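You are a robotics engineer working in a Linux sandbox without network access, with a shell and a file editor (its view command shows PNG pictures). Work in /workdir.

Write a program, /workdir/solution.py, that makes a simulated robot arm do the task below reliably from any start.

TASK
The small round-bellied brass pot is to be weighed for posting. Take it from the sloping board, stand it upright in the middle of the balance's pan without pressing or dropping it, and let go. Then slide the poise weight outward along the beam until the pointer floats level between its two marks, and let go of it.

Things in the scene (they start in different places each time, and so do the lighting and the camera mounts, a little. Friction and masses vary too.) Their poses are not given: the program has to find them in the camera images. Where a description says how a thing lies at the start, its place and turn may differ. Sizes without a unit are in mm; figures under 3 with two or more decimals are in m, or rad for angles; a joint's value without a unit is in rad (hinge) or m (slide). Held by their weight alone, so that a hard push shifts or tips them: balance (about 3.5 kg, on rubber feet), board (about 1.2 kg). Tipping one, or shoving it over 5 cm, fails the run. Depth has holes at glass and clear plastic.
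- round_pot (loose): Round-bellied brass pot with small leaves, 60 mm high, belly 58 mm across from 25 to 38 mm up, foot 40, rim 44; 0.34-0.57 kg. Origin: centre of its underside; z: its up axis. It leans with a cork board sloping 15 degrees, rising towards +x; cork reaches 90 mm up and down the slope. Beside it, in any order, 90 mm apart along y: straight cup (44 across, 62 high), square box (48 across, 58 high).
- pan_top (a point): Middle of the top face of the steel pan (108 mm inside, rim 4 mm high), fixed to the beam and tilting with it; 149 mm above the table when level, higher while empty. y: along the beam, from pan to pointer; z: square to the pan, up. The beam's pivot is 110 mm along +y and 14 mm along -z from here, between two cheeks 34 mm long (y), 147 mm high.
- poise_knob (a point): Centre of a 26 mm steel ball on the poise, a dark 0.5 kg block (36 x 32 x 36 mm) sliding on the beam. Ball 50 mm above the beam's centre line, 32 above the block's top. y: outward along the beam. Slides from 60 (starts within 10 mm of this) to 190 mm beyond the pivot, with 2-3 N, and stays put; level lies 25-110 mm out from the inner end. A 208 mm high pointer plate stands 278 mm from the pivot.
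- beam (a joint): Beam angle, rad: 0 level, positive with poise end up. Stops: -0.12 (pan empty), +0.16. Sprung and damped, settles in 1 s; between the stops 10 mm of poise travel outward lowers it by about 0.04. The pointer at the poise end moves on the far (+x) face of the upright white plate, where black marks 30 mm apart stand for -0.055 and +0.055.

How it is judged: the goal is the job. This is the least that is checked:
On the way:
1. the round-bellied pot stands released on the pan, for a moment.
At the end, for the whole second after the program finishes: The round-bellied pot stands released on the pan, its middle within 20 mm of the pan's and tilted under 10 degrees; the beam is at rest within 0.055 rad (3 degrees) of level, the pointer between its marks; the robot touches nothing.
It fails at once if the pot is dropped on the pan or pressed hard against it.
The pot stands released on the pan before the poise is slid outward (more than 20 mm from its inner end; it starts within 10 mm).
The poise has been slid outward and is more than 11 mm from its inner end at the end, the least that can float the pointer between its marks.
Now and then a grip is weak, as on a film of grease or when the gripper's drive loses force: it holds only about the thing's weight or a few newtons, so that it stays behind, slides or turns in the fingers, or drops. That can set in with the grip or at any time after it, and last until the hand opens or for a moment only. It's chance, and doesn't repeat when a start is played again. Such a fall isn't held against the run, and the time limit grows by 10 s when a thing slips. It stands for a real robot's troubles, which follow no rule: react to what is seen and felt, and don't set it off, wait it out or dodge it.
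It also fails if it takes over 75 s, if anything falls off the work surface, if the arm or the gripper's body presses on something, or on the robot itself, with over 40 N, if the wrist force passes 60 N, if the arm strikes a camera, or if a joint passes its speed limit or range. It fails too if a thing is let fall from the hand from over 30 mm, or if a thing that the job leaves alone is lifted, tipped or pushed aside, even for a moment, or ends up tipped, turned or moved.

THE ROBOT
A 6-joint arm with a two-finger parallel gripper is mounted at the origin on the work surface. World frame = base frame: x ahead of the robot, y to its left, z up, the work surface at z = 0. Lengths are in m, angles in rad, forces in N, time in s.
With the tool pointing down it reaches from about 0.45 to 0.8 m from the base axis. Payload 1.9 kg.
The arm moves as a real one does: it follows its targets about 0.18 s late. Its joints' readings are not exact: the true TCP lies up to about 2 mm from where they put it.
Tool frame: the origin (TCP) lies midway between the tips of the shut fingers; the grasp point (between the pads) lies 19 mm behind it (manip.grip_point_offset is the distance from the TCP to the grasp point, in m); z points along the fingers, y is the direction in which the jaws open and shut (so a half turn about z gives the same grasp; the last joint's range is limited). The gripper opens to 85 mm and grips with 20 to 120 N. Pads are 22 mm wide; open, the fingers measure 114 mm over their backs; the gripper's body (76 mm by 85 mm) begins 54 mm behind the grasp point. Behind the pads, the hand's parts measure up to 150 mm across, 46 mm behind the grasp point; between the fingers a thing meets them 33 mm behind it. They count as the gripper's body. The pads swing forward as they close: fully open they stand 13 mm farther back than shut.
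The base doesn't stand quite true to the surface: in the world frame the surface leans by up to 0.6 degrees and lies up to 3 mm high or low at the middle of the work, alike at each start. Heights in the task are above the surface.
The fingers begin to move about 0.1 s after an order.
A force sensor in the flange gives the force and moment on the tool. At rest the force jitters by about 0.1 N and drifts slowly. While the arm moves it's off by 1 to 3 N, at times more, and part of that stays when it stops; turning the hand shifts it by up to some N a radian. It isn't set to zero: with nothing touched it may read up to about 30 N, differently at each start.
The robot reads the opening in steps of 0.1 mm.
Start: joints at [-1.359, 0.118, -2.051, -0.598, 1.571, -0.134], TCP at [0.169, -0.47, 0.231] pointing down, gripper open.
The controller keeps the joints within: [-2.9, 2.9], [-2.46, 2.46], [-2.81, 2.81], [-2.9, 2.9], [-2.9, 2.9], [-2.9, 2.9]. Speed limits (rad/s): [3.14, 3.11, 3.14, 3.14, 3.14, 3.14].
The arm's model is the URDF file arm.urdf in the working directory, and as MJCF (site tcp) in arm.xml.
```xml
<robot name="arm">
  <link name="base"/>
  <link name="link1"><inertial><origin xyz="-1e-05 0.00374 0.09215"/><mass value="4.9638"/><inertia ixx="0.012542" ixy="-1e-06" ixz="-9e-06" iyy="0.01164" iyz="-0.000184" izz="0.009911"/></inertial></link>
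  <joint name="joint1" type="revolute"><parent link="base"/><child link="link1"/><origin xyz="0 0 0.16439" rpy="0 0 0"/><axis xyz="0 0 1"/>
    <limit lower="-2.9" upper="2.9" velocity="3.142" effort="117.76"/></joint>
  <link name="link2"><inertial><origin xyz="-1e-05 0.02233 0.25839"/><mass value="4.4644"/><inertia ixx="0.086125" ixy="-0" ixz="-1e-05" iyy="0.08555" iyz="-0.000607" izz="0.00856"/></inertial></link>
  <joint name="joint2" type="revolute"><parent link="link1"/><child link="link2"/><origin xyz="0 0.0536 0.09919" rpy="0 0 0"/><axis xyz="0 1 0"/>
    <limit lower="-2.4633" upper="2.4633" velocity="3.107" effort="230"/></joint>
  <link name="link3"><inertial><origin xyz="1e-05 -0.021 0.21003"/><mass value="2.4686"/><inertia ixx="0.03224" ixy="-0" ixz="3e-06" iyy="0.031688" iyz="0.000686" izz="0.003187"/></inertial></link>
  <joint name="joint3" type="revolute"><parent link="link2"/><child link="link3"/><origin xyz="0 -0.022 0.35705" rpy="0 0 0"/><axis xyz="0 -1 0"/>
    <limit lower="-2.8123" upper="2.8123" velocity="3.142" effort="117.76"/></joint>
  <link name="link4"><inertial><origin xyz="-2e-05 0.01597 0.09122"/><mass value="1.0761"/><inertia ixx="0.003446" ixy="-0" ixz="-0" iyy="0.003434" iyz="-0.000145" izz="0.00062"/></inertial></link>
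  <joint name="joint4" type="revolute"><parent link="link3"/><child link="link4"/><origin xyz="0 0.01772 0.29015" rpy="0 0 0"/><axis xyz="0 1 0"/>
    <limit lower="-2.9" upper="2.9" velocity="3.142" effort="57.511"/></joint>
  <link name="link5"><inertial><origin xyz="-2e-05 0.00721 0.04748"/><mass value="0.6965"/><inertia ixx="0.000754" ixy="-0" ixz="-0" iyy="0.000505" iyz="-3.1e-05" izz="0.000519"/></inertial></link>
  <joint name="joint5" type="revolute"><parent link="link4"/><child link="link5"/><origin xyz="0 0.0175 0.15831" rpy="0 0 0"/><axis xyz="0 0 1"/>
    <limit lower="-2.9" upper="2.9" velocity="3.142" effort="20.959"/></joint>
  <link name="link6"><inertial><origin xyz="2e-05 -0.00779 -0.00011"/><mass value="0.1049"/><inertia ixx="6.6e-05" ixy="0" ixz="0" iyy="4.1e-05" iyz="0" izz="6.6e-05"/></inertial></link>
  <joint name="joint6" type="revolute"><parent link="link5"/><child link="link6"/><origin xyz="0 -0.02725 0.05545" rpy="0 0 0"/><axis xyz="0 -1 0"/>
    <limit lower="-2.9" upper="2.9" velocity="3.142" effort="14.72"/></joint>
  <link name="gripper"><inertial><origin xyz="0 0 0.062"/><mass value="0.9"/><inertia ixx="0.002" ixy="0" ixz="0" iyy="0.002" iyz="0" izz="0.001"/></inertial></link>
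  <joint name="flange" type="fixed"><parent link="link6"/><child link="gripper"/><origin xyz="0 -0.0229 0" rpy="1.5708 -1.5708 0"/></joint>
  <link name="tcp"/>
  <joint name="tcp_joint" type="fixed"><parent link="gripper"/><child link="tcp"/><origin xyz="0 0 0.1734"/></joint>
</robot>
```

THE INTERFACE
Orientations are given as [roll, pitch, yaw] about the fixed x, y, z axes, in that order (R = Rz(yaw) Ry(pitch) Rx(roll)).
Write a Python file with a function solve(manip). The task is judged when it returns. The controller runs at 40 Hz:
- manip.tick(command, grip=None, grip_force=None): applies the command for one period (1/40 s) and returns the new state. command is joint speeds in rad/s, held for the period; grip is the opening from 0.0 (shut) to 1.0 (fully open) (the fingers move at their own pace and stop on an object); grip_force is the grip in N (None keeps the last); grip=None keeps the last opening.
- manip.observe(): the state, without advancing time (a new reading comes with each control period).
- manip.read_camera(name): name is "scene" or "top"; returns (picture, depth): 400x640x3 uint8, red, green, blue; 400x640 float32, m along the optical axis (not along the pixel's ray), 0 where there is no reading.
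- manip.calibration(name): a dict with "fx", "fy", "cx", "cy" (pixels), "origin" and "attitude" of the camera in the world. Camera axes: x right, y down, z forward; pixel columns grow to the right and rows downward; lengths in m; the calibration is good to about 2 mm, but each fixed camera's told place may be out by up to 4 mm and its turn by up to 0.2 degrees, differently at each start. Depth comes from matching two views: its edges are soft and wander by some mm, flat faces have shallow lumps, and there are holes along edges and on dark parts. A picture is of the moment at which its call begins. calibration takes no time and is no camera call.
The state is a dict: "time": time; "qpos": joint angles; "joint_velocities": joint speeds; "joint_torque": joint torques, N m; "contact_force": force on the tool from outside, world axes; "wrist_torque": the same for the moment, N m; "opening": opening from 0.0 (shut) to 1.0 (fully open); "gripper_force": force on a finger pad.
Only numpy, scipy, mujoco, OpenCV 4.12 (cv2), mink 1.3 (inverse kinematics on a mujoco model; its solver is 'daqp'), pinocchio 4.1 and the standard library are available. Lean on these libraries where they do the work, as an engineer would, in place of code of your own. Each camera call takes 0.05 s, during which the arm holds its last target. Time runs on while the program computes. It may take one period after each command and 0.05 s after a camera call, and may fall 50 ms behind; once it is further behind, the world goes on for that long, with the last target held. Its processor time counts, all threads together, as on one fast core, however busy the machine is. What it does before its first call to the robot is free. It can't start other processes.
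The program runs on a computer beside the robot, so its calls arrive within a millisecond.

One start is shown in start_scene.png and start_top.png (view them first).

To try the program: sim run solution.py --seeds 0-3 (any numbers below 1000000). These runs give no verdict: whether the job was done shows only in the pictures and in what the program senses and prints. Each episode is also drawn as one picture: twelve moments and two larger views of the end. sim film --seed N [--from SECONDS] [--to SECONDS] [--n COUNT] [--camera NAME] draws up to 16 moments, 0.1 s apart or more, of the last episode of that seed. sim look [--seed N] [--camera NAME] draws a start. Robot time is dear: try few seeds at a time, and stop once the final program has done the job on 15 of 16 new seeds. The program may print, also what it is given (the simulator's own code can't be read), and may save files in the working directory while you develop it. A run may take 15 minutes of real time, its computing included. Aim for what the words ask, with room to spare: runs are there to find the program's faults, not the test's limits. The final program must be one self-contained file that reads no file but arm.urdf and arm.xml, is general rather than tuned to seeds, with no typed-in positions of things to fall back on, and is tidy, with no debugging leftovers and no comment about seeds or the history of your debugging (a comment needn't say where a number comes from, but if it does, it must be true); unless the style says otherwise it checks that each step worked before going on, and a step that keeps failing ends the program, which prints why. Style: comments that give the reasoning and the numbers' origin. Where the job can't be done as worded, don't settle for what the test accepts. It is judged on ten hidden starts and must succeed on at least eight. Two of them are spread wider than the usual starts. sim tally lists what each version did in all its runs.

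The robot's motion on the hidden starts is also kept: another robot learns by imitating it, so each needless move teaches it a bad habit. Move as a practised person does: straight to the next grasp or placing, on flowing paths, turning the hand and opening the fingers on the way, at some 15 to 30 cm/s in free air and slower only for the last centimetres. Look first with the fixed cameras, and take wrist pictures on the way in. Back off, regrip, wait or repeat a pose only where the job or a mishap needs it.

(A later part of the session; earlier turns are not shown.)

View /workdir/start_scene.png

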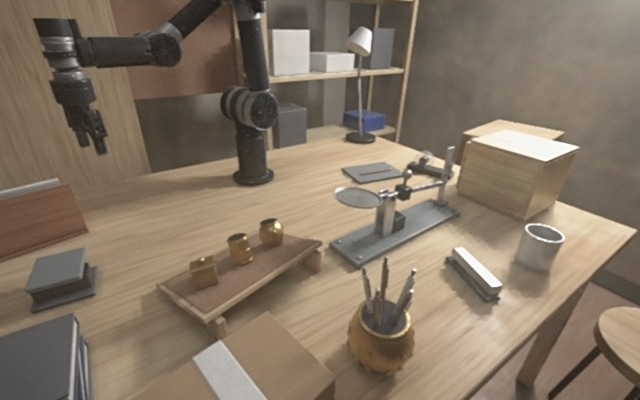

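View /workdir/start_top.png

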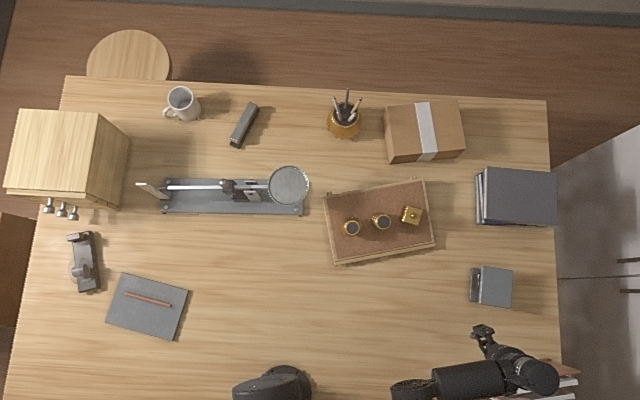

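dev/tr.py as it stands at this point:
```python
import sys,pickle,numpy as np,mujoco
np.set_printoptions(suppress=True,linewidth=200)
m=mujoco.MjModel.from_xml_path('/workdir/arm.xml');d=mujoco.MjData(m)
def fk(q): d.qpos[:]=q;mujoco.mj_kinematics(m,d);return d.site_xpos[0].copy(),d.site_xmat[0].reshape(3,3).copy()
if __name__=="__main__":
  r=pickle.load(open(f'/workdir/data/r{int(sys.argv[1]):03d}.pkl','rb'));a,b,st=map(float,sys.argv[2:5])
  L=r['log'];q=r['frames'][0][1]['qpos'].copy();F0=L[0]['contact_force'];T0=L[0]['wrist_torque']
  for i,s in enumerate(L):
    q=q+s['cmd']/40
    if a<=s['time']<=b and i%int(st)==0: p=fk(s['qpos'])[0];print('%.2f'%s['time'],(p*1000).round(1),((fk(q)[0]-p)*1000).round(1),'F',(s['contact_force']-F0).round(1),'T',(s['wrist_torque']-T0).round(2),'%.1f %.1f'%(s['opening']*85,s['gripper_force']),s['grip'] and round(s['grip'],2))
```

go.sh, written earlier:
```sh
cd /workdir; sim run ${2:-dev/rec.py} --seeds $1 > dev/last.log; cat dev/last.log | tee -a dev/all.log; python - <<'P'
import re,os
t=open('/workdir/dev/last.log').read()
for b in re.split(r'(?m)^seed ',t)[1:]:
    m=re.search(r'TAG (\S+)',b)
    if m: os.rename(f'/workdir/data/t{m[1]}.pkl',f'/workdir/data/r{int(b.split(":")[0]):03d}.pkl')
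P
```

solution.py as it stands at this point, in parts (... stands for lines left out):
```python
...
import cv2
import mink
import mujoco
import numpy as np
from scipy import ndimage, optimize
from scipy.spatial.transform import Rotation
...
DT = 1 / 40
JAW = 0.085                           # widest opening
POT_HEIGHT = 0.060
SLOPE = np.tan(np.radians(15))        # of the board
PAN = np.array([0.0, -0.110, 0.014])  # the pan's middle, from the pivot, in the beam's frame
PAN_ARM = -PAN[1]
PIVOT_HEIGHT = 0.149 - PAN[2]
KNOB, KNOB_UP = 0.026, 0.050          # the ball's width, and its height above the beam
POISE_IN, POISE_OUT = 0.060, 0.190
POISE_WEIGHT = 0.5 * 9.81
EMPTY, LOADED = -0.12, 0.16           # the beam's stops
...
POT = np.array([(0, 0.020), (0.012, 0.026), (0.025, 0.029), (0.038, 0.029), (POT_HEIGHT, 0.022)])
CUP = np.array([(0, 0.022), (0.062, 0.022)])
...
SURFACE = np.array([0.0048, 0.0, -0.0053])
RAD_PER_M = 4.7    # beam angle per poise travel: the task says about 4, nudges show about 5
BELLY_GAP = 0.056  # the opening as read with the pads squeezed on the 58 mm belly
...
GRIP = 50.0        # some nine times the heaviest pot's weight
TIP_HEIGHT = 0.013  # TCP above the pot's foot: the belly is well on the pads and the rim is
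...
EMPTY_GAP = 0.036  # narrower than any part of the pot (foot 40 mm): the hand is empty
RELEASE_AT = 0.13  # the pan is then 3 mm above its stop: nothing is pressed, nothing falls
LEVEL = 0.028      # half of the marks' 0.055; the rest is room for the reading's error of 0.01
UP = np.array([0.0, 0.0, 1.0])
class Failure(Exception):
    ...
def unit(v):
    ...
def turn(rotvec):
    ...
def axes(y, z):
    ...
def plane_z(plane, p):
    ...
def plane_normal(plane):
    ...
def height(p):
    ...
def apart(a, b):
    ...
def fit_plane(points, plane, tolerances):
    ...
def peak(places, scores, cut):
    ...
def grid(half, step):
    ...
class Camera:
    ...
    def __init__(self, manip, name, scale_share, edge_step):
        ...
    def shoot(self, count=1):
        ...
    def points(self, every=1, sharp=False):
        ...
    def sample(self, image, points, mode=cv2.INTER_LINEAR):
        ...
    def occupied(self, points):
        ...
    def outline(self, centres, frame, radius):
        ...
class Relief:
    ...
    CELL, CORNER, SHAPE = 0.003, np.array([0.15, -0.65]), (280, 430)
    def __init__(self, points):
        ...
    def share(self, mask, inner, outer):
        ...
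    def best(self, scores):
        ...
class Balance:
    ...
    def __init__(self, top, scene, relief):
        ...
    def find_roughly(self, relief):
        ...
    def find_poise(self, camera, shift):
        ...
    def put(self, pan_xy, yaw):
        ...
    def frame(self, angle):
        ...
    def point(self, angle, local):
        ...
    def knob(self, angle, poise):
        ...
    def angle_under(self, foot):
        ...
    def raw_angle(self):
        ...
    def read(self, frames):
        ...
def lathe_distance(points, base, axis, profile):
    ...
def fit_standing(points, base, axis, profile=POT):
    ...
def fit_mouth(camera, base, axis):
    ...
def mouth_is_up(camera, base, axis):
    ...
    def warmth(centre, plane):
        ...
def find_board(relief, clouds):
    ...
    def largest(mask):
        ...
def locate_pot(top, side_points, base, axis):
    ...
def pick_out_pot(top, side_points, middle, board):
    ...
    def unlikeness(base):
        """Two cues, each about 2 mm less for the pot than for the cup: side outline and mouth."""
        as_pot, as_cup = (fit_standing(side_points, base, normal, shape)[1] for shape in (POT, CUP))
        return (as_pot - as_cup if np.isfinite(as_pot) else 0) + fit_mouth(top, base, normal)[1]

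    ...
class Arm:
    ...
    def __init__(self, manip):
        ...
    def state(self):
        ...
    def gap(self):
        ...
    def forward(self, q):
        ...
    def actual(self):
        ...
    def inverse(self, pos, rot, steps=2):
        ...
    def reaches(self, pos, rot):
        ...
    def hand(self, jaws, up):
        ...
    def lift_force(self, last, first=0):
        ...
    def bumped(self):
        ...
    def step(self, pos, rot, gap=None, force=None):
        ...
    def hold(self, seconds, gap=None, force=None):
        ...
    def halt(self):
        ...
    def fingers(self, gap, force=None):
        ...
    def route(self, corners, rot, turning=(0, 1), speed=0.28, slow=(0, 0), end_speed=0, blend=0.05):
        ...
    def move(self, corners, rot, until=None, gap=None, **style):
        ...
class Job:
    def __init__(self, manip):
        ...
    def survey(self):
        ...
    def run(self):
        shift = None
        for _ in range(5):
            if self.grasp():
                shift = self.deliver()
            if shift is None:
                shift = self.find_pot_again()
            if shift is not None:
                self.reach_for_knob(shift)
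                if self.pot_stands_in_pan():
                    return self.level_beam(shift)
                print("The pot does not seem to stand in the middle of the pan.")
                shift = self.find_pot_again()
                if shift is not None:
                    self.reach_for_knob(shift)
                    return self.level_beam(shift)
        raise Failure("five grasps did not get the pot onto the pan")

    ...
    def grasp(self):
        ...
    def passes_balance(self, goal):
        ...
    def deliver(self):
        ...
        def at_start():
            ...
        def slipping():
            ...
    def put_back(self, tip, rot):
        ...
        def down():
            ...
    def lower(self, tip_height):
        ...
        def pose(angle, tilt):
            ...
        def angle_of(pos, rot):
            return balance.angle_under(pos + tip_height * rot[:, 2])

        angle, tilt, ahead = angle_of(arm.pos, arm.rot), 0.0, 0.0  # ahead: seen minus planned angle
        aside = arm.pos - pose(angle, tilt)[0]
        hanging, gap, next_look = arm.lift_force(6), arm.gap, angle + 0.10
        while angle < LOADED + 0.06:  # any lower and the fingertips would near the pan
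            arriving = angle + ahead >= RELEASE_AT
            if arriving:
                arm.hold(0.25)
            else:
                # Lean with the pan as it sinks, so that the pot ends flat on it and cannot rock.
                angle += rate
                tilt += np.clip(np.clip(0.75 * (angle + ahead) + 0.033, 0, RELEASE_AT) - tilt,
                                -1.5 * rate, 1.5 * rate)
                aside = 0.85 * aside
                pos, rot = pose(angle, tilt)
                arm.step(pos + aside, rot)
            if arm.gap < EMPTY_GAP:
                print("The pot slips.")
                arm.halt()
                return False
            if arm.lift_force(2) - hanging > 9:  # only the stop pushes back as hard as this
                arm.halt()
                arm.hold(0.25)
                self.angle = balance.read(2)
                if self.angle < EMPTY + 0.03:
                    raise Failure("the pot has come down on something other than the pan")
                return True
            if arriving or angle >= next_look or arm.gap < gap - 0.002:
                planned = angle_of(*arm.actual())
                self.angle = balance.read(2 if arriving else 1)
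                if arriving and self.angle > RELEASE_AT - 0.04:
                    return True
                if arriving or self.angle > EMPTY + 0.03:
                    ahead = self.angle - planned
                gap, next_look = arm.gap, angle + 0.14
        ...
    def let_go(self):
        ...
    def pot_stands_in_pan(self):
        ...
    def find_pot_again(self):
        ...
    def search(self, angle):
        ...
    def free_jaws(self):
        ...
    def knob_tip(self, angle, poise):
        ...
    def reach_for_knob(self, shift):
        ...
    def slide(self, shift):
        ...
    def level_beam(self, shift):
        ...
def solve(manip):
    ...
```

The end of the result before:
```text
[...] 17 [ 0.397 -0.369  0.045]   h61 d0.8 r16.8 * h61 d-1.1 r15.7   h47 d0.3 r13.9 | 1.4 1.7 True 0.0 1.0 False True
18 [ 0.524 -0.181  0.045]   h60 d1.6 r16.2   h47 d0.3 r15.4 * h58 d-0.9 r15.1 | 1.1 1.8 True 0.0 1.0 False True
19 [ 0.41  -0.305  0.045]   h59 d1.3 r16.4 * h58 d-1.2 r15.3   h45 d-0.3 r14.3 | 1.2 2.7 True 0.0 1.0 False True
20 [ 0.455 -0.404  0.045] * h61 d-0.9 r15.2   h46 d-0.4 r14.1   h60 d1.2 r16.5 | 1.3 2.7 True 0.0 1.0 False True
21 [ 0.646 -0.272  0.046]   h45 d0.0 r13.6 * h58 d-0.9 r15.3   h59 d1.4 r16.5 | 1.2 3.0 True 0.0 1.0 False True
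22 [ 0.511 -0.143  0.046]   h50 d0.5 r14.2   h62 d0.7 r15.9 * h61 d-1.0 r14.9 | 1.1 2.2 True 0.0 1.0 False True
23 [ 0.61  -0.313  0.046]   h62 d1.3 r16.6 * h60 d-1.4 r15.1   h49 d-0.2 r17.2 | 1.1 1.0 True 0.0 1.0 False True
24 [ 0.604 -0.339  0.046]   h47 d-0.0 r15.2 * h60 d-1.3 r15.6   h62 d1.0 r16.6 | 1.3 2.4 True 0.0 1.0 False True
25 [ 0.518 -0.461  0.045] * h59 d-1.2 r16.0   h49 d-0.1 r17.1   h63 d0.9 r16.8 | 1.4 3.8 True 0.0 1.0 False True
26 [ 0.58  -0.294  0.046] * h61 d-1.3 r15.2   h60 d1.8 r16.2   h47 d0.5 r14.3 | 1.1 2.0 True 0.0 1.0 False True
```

```bash
cd /workdir; python - <<'E'
s=open('solution.py').read()
s=s.replace('''"""Two cues, each about 2 mm less for the pot than for the cup: side outline and mouth."""''','''"""Two cues, both lower for the pot: the side view's misfit (by 2 mm), the mouth (by 1)."""''')
s=s.replace('''                if arriving or self.angle > EMPTY + 0.03:
                    ahead = self.angle - planned
''','''                if arriving or self.angle > EMPTY + 0.03:
                    ahead = self.angle - (angle if arriving else planned)
''')
open('solution.py','w').write(s)
E
cat >> dev/rec.py <<'E'
if not hasattr(sol,"_p"):
    sol._p=1
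    def spy(cls,name):
        f=getattr(cls,name)
        def g(s,*a,**k):
            r=f(s,*a,**k); print("  .",name,np.round([x for x in a if np.isscalar(x)],4),"->",r if r is None else np.round(r,4),"t=%.1f"%s.arm.state["time"],"ang",np.round(getattr(s,"angle",0),3)); return r
        setattr(cls,name,g)
    for n in("let_go","slide","find_pot_again"): spy(sol.Job,n)
E
bash dev/go.sh 30-37 | grep -v -e TAG -e printed -e drawn
```

```text
seed 30: ran (14.01 s, 0.11 s of it while the program computed)
  peaks (forces smoothed over 0.04 s; joint_speed as a share of its limit): {'wrist_N': 11.02, 'joint_speed': 0.46}
      . let_go [] -> 0.0481 t=7.1 ang 0.124
      . slide [0.0481] -> 0.0055 t=11.5 ang 0.124
    Done: the beam floats at +0.010 rad with the poise 49 mm out.
seed 31: ran (13.62 s, 0.09 s of it while the program computed)
  peaks (forces smoothed over 0.04 s; joint_speed as a share of its limit): {'wrist_N': 9.93, 'joint_speed': 0.48}
      . let_go [] -> 0.0496 t=6.7 ang 0.111
      . slide [0.0496] -> 0.0123 t=11.1 ang 0.111
    Done: the beam floats at +0.009 rad with the poise 54 mm out.
seed 32: ran (16.4 s, 0.15 s of it while the program computed)
  peaks (forces smoothed over 0.04 s; joint_speed as a share of its limit): {'wrist_N': 10.49, 'joint_speed': 0.46}
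      . let_go [] -> 0.061 t=7.4 ang 0.122
      . slide [0.061] -> 0.0616 t=11.9 ang 0.122
    The beam stands at +0.062 rad; nudging the poise by +13 mm.
      . slide [0.0131] -> -0.0192 t=13.9 ang 0.122
    Done: the beam floats at -0.014 rad with the poise 75 mm out.
seed 33: ran (14.42 s, 0.2 s of it while the program computed)
  peaks (forces smoothed over 0.04 s; joint_speed as a share of its limit): {'wrist_N': 10.24, 'joint_speed': 0.43}
      . let_go [] -> 0.0581 t=7.5 ang 0.124
      . slide [0.0581] -> 0.0158 t=11.9 ang 0.124
    Done: the beam floats at +0.019 rad with the poise 66 mm out.
seed 34: ran (16.22 s, 0.09 s of it while the program computed)
  peaks (forces smoothed over 0.04 s; joint_speed as a share of its limit): {'wrist_N': 9.68, 'joint_speed': 0.42}
      . let_go [] -> 0.0396 t=7.3 ang 0.122
      . slide [0.0396] -> 0.0964 t=11.6 ang 0.122
    The beam stands at +0.096 rad; nudging the poise by +21 mm.
      . slide [0.0205] -> -0.0115 t=13.7 ang 0.122
    Done: the beam floats at -0.007 rad with the poise 62 mm out.
seed 35: ran (15.87 s, 0.09 s of it while the program computed)
  peaks (forces smoothed over 0.04 s; joint_speed as a share of its limit): {'wrist_N': 10.41, 'joint_speed': 0.52}
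      . let_go [] -> 0.0205 t=7.2 ang 0.108
      . slide [0.0205] -> 0.0799 t=11.3 ang 0.108
    The beam stands at +0.080 rad; nudging the poise by +17 mm.
      . slide [0.017] -> 0.0151 t=13.4 ang 0.108
    Done: the beam floats at +0.018 rad with the poise 39 mm out.
seed 36: ran (14.16 s, 0.13 s of it while the program computed)
  peaks (forces smoothed over 0.04 s; joint_speed as a share of its limit): {'wrist_N': 9.16, 'joint_speed': 0.45}
      . let_go [] -> 0.0466 t=7.3 ang 0.109
      . slide [0.0466] -> 0.0241 t=11.7 ang 0.109
    Done: the beam floats at +0.030 rad with the poise 50 mm out.
seed 37: ran (16.29 s, 0.07 s of it while the program computed)
  peaks (forces smoothed over 0.04 s; joint_speed as a share of its limit): {'wrist_N': 11.43, 'joint_speed': 0.47}
      . let_go [] -> 0.037 t=7.4 ang 0.106
      . slide [0.037] -> 0.1304 t=11.6 ang 0.106
    The beam stands at +0.130 rad; nudging the poise by +28 mm.
      . slide [0.0277] -> 0.0027 t=13.8 ang 0.106
    Done: the beam floats at +0.007 rad with the poise 69 mm out.
8 run
```

```bash
cd /workdir/dev; python tr.py 37 2.9 3.7 2; echo; python tr.py 37 5.6 7.8 2; echo; python tr.py 34 6.2 7.5 2; echo; python tr.py 30 6.0 7.3 2
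```

```text
2.94 [ 406.  -356.2   77. ] [-6.6  2.2 34.5] F [ 0.2  1.4 -6.2] T [-0.05  0.46  0.11] 55.8 53.9 None
2.99 [ 404.5 -355.9   85.5] [-2.8  6.5 38.8] F [ 0.8  0.4 -7. ] T [-0.08  0.51  0.11] 55.8 53.9 None
3.04 [ 403.6 -354.8   95.6] [ 1.9 11.3 40.8] F [ 1.3  1.7 -6.6] T [0.04 0.42 0.13] 55.8 53.9 None
3.09 [ 403.3 -353.5  107. ] [ 7.1 16.5 40.7] F [-0.6  0.4 -6.6] T [-0.1   0.58  0.1 ] 55.8 53.9 None
3.14 [ 404.5 -350.5  118.9] [11.3 20.4 39.5] F [-0.2  0.1 -5.6] T [-0.13  0.49  0.08] 55.8 53.9 None
3.19 [ 406.6 -345.4  130. ] [14.8 22.3 39.1] F [-0.7  0.7 -6.8] T [-0.07  0.51  0.11] 55.8 53.9 None
3.24 [ 409.7 -339.2  140.6] [17.3 23.2 39.2] F [-1.   1.7 -7.1] T [-0.02  0.52  0.12] 55.8 53.9 None
3.29 [ 414.1 -332.9  151.2] [18.5 23.8 39.2] F [-0.7  2.9 -6.2] T [-0.03  0.48  0.13] 55.8 53.9 None
3.34 [ 419.2 -326.3  162. ] [19.3 24.7 38.7] F [-0.7  2.5 -4.5] T [-0.03  0.45  0.11] 55.8 53.9 None
3.39 [ 424.6 -319.6  172.6] [20.5 26.3 37. ] F [ 0.8  1.9 -6.5] T [-0.05  0.43  0.11] 55.8 53.9 None
3.44 [ 430.3 -312.7  183.1] [22.2 28.5 34. ] F [ 1.3  0.  -5.7] T [-0.06  0.43  0.12] 55.8 53.9 None
3.49 [ 436.4 -305.2  193.2] [23.9 30.9 29.7] F [ 0.1  1.1 -5.1] T [-0.08  0.39  0.12] 55.8 53.9 None
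3.54 [ 443.  -297.2  202.4] [25.6 33.3 24.4] F [-0.6  1.3 -5.3] T [-0.08  0.38  0.1 ] 55.8 53.9 None
3.59 [ 450.2 -288.5  210.4] [27.1 35.4 18.4] F [-0.1  1.7 -4.7] T [-0.08  0.37  0.1 ] 55.8 53.9 None
3.64 [ 457.8 -279.1  216.9] [28.1 36.9 12.4] F [-0.   1.6 -5.4] T [-0.09  0.33  0.1 ] 55.8 53.9 None
3.69 [ 465.8 -269.1  221.6] [28.8 37.8  7.5] F [-0.1  0.8 -5.5] T [-0.06  0.3   0.09] 55.8 53.9 None

5.64 [694.2  17.9 177.7] [-0.3 -0.6 -7.2] F [ 0.7  1.4 -4.1] T [-0.1  -0.05  0.04] 55.8 53.9 None
5.74 [694.3  17.9 174.4] [-0.4 -0.9 -5.6] F [ 0.9  1.8 -3.5] T [-0.11 -0.05  0.04] 55.8 54.0 None
5.79 [694.3  17.9 173. ] [-0.4 -1.2 -5.9] F [ 0.5  1.2 -3.4] T [-0.14 -0.03  0.03] 55.8 54.0 None
5.84 [694.3  17.9 171.7] [-0.4 -1.6 -6.4] F [ 0.5  1.5 -2.7] T [-0.15 -0.    0.03] 55.8 54.0 None
5.89 [694.4  17.9 170.3] [-0.4 -2.1 -6.8] F [ 0.6  1.4 -3.1] T [-0.15 -0.04  0.04] 55.8 54.0 None
5.94 [694.3  18.  168.8] [-0.3 -2.6 -6.9] F [ 0.6  2.  -2.9] T [-0.18 -0.03  0.04] 55.8 54.0 None
5.99 [694.3  18.7 167. ] [-0.2 -3.7 -7. ] F [ 0.1  1.6 -2.8] T [-0.14 -0.04  0.04] 55.8 54.1 None
6.04 [694.3  19.  165.2] [-0.2 -4.3 -6.9] F [ 0.7  1.9 -3.2] T [-0.14 -0.05  0.04] 55.8 54.1 None
6.09 [694.4  18.5 163.4] [-0.2 -4.1 -6.9] F [ 0.2  2.3 -2.5] T [-0.08 -0.03  0.04] 55.8 54.1 None
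6.14 [694.4  17.6 161.6] [-0.2 -3.5 -6.9] F [ 0.2  2.5 -2.2] T [-0.11 -0.03  0.04] 55.8 54.1 None
6.24 [694.4  15.7 158.2] [-0.3 -1.7 -5.2] F [ 0.4  1.1 -1.9] T [-0.18 -0.06  0.04] 55.8 54.1 None
6.29 [694.4  14.8 156.8] [-0.3 -1.1 -5.6] F [ 0.7  1.7 -2.7] T [-0.21 -0.06  0.04] 55.8 54.1 None
6.34 [694.5  14.2 155.5] [-0.3 -0.7 -6.1] F [ 0.6  1.8 -1.8] T [-0.21 -0.01  0.04] 55.8 54.1 None
6.39 [694.6  14.1 154.2] [-0.3 -0.7 -6.5] F [ 0.2  0.8 -0.9] T [-0.3   0.04  0.06] 55.8 54.2 None
6.44 [694.6  13.9 152.6] [-0.4 -0.7 -6.8] F [ 0.8  0.9 -0.8] T [-0.34  0.03  0.04] 55.8 54.2 None
6.49 [694.6  13.6 150.9] [-0.4 -0.5 -6. ] F [-0.3  0.5 -1.1] T [-0.32  0.01  0.05] 55.8 54.2 None
6.54 [694.7  13.4 149.2] [-0.4 -0.2 -4.3] F [ 0.6  1.  -0.7] T [-0.29 -0.03  0.06] 55.8 54.2 None
6.59 [694.7  13.1 147.8] [-0.4  0.  -2.8] F [ 0.3  0.9 -0.7] T [-0.2  -0.14  0.06] 55.8 54.3 None
6.64 [694.6  12.9 146.8] [-0.4  0.3 -1.8] F [ 1.1  1.6 -0.2] T [-0.19 -0.13  0.05] 55.8 54.3 None
6.69 [694.7  12.8 146.3] [-0.4  0.3 -1.3] F [ 0.8  0.8 -0.3] T [-0.19 -0.1   0.06] 55.8 54.3 None
6.84 [694.7  12.8 146. ] [-0.4  0.3 -1. ] F [ 0.6  0.1 -0. ] T [-0.38  0.02  0.08] 55.8 54.3 None
6.89 [694.7  12.9 146. ] [-0.4  0.3 -1. ] F [0.2 0.1 0.1] T [-0.39 -0.01  0.08] 55.8 54.3 None
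6.94 [694.7  12.9 145.9] [-0.4  0.3 -1. ] F [0.1 0.  0.1] T [-0.42 -0.03  0.06] 55.8 54.3 0.92
6.99 [694.7  12.9 145.9] [-0.4  0.2 -0.9] F [ 0.7 -0.3  0.1] T [-0.41 -0.05  0.05] 55.8 54.3 0.92
7.04 [694.6  13.  145.8] [-0.4  0.1 -0.8] F [0.9 1.3 0.3] T [-0.22 -0.03  0.06] 58.3 0.0 None
7.09 [694.6  13.1 145.8] [-0.4  0.  -0.8] F [0.8 1.4 0.4] T [-0.21 -0.03  0.06] 65.3 0.0 None
7.14 [694.6  13.2 145.8] [-0.4 -0.  -0.8] F [0.5 1.4 0.6] T [-0.23 -0.03  0.06] 72.1 0.0 None
7.19 [694.7  13.2 145.8] [-0.4 -0.  -0.8] F [0.5 1.2 0.6] T [-0.22 -0.02  0.05] 77.6 0.0 None
7.24 [694.7  13.2 145.8] [-0.4 -0.  -0.8] F [1.  1.4 0.6] T [-0.23 -0.04  0.06] 78.0 0.0 None
7.29 [694.7  13.2 145.8] [-0.4 -0.  -0.8] F [0.3 1.3 0.8] T [-0.23 -0.05  0.07] 78.0 0.0 None
7.34 [694.7  13.2 145.8] [-0.4 -0.  -0.8] F [0.8 1.1 0.9] T [-0.23 -0.04  0.06] 78.0 0.0 None
7.39 [694.7  13.2 145.8] [-0.4 -0.1 -0.3] F [0.7 1.2 0.7] T [-0.24 -0.03  0.07] 78.0 0.0 None
7.44 [694.7  13.2 145.8] [-0.4 -0.3  1.1] F [0.6 1.1 0.7] T [-0.23 -0.03  0.08] 78.0 0.0 None
7.49 [694.7  13.2 145.8] [-0.4 -0.7  4.6] F [0.4 1.1 1. ] T [-0.23 -0.04  0.05] 78.0 0.0 None
7.54 [694.7  13.2 145.8] [-0.3 -1.4  9.8] F [0.7 1.1 0.8] T [-0.23 -0.05  0.06] 78.0 0.0 None
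7.59 [694.   13.2 145.5] [ 0.4 -2.3 17. ] F [0.4 1.7 0.5] T [-0.22 -0.05  0.06] 78.0 0.0 None
7.64 [692.6  13.  146.3] [ 1.7 -3.3 24.9] F [ 0.6  1.2 -0.8] T [-0.24 -0.04  0.05] 78.0 0.0 None
7.69 [692.2  12.4 150.3] [ 2.2 -4.1 31.2] F [ 0.6  0.7 -1.4] T [-0.23 -0.05  0.05] 78.0 0.0 None
7.74 [692.7  11.5 157.4] [ 1.8 -4.7 36.2] F [ 0.6  1.  -1.2] T [-0.24 -0.08  0.06] 78.0 0.0 None
7.79 [693.3  10.4 166.2] [ 1.3 -5.3 40.1] F [ 1.3  1.3 -0.3] T [-0.23 -0.08  0.05] 78.0 0.0 None

6.27 [424.1  85.  156.6] [-0.2 -1.1 -4.9] F [ 0.5  1.  -2. ] T [-0.18 -0.01 -0.16] 55.8 54.0 None
6.32 [424.1  84.4 155.2] [-0.2 -0.8 -5.2] F [-0.2  0.3 -1.8] T [-0.19  0.04 -0.17] 55.8 54.1 None
6.37 [424.2  84.1 154. ] [-0.3 -0.7 -5.8] F [-0.2  0.4 -1.4] T [-0.23  0.14 -0.15] 55.8 54.1 None
6.42 [424.4  83.8 152.6] [-0.4 -0.7 -6.2] F [-0.1  0.9 -1.7] T [-0.3   0.17 -0.14] 55.8 54.2 None
6.47 [424.4  83.6 151.1] [-0.4 -0.5 -5.6] F [-0.4  0.2 -1.1] T [-0.31  0.18 -0.15] 55.8 54.2 None
6.52 [424.4  83.4 149.4] [-0.4 -0.2 -3.9] F [ 0.7  0.7 -1.3] T [-0.32  0.05 -0.14] 55.8 54.2 None
6.57 [424.4  83.1 148. ] [-0.4  0.  -2.5] F [ 0.9  0.8 -1.4] T [-0.25 -0.05 -0.15] 55.8 54.2 None
6.62 [424.4  82.9 147. ] [-0.4  0.2 -1.5] F [ 1.2  1.1 -0.6] T [-0.23 -0.05 -0.16] 55.8 54.2 None
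6.67 [424.4  82.9 146.5] [-0.4  0.3 -1. ] F [ 0.5  0.3 -0.4] T [-0.25  0.03 -0.17] 55.8 54.2 None
6.82 [424.4  82.9 146.2] [-0.4  0.2 -0.7] F [-0.  -0.7 -0.2] T [-0.41  0.13 -0.13] 55.8 54.3 None
6.87 [424.4  83.  146.2] [-0.4  0.2 -0.7] F [ 0.1 -0.7 -0.4] T [-0.45  0.13 -0.12] 55.8 54.3 None
6.92 [424.5  83.  146.2] [-0.5  0.1 -0.7] F [ 0.3 -0.6 -0.1] T [-0.46  0.11 -0.13] 55.8 54.3 0.92
6.97 [424.5  83.1 146.2] [-0.5  0.1 -0.7] F [ 0.  -0.4 -0.6] T [-0.45  0.09 -0.13] 55.8 54.3 0.92
7.02 [424.4  83.1 146.1] [-0.4  0.  -0.6] F [0.4 0.4 0.5] T [-0.22  0.03 -0.15] 58.3 0.0 None
7.07 [424.5  83.3 146.2] [-0.5 -0.2 -0.7] F [0.4 0.9 0.6] T [-0.2   0.02 -0.15] 65.1 0.0 None
7.12 [424.5  83.3 146.2] [-0.5 -0.2 -0.7] F [0.4 0.7 0.1] T [-0.21  0.04 -0.15] 72.1 0.0 None
7.17 [424.5  83.3 146.2] [-0.5 -0.2 -0.7] F [0.1 0.6 0.6] T [-0.21  0.03 -0.14] 77.5 0.0 None
7.22 [424.5  83.3 146.2] [-0.5 -0.2 -0.7] F [0.1 0.6 0.4] T [-0.21  0.03 -0.15] 78.0 0.0 None
7.27 [424.5  83.3 146.2] [-0.5 -0.2 -0.7] F [0.3 0.8 0.3] T [-0.23  0.04 -0.15] 78.0 0.0 None
7.32 [424.5  83.3 146.2] [-0.5 -0.2 -0.7] F [0.4 0.6 0.1] T [-0.22  0.03 -0.15] 78.0 0.0 None
7.37 [424.5  83.3 146.2] [-0.5 -0.2 -0.2] F [0.2 0.9 0.5] T [-0.19  0.04 -0.14] 78.0 0.0 None
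7.42 [424.5  83.3 146.2] [-0.5 -0.4  1.3] F [0.2 0.9 0.4] T [-0.21  0.04 -0.15] 78.0 0.0 None
7.47 [424.5  83.3 146.2] [-0.5 -0.9  4.7] F [-0.1  0.8  0. ] T [-0.21  0.03 -0.16] 78.0 0.0 None

6.08 [639.6 -32.5 158.8] [-0.4 -2.2 -5.1] F [ 0.2  0.9 -0.8] T [-0.29 -0.06  0.06] 55.9 53.9 None
6.13 [639.5 -33.3 157.3] [-0.3 -1.7 -5.3] F [ 0.3  1.3 -0.7] T [-0.31 -0.06  0.06] 55.9 53.9 None
6.18 [639.5 -33.9 156. ] [-0.3 -1.3 -5.8] F [ 0.3  1.4 -0.7] T [-0.32 -0.01  0.07] 55.9 53.9 None
6.23 [639.6 -34.2 154.7] [-0.4 -1.1 -6.3] F [ 0.4  1.3 -1.1] T [-0.34  0.03  0.04] 55.9 53.9 None
6.28 [639.7 -34.7 153.3] [-0.5 -0.7 -4.8] F [ 0.7  0.6 -0.7] T [-0.35 -0.03  0.05] 55.9 53.9 None
6.33 [639.7 -35.1 151.8] [-0.5 -0.2 -3.3] F [ 0.5  0.7 -0.6] T [-0.37 -0.05  0.05] 55.9 53.9 None
6.38 [639.6 -35.6 150.6] [-0.4  0.2 -2.1] F [ 0.3  1.1 -0.8] T [-0.4  -0.05  0.06] 55.9 53.9 None
6.43 [639.6 -35.8 149.8] [-0.4  0.4 -1.4] F [ 0.4  1.3 -0.8] T [-0.41 -0.04  0.05] 55.9 53.9 None
6.48 [639.6 -35.8 149.5] [-0.4  0.5 -1. ] F [-0.   1.6 -0.8] T [-0.45  0.    0.07] 55.9 53.9 None
6.63 [639.6 -35.7 149.3] [-0.4  0.4 -0.9] F [-0.3  0.9 -0.8] T [-0.59  0.07  0.08] 55.9 53.9 None
6.68 [639.7 -35.7 149.3] [-0.4  0.3 -0.9] F [ 0.2  0.6 -0.6] T [-0.6   0.05  0.08] 55.9 53.9 None
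6.73 [639.7 -35.6 149.3] [-0.5  0.3 -0.9] F [ 0.5  0.6 -0.6] T [-0.61  0.02  0.07] 55.9 53.9 0.92
6.78 [639.7 -35.6 149.3] [-0.5  0.2 -0.9] F [ 0.5  0.5 -0.5] T [-0.61  0.01  0.07] 55.9 53.9 0.92
6.83 [639.7 -35.4 149.3] [-0.5  0.1 -0.9] F [0.2 1.  1.2] T [-0.38 -0.02  0.04] 61.7 0.0 None
6.88 [639.7 -35.3 149.3] [-0.5 -0.  -0.9] F [0.3 0.7 0.6] T [-0.39 -0.02  0.07] 68.8 0.0 None
6.93 [639.7 -35.3 149.3] [-0.5 -0.  -0.9] F [0.5 1.4 0.8] T [-0.38 -0.04  0.05] 75.5 0.0 None
6.98 [639.7 -35.3 149.3] [-0.5 -0.  -0.9] F [0.2 1.4 0.4] T [-0.4  -0.04  0.07] 77.9 0.0 None
7.03 [639.7 -35.3 149.3] [-0.5 -0.  -0.9] F [-0.1  1.   0.3] T [-0.38 -0.02  0.05] 78.0 0.0 None
7.08 [639.7 -35.3 149.3] [-0.5 -0.  -0.9] F [0.3 1.3 0.1] T [-0.38 -0.04  0.06] 78.0 0.0 None
7.13 [639.7 -35.3 149.3] [-0.5 -0.  -0.9] F [0.4 1.2 0.2] T [-0.39 -0.02  0.05] 78.0 0.0 None
7.18 [639.7 -35.3 149.3] [-0.5 -0.2  0.1] F [0.2 1.1 0.2] T [-0.38 -0.04  0.07] 78.0 0.0 None
7.23 [639.7 -35.3 149.3] [-0.5 -0.5  2.6] F [0.2 1.2 0.5] T [-0.39 -0.05  0.06] 78.0 0.0 None
7.28 [639.5 -35.3 149. ] [-0.3 -1.1  7.1] F [0.5 0.9 0.7] T [-0.39 -0.04  0.04] 78.0 0.0 None
```

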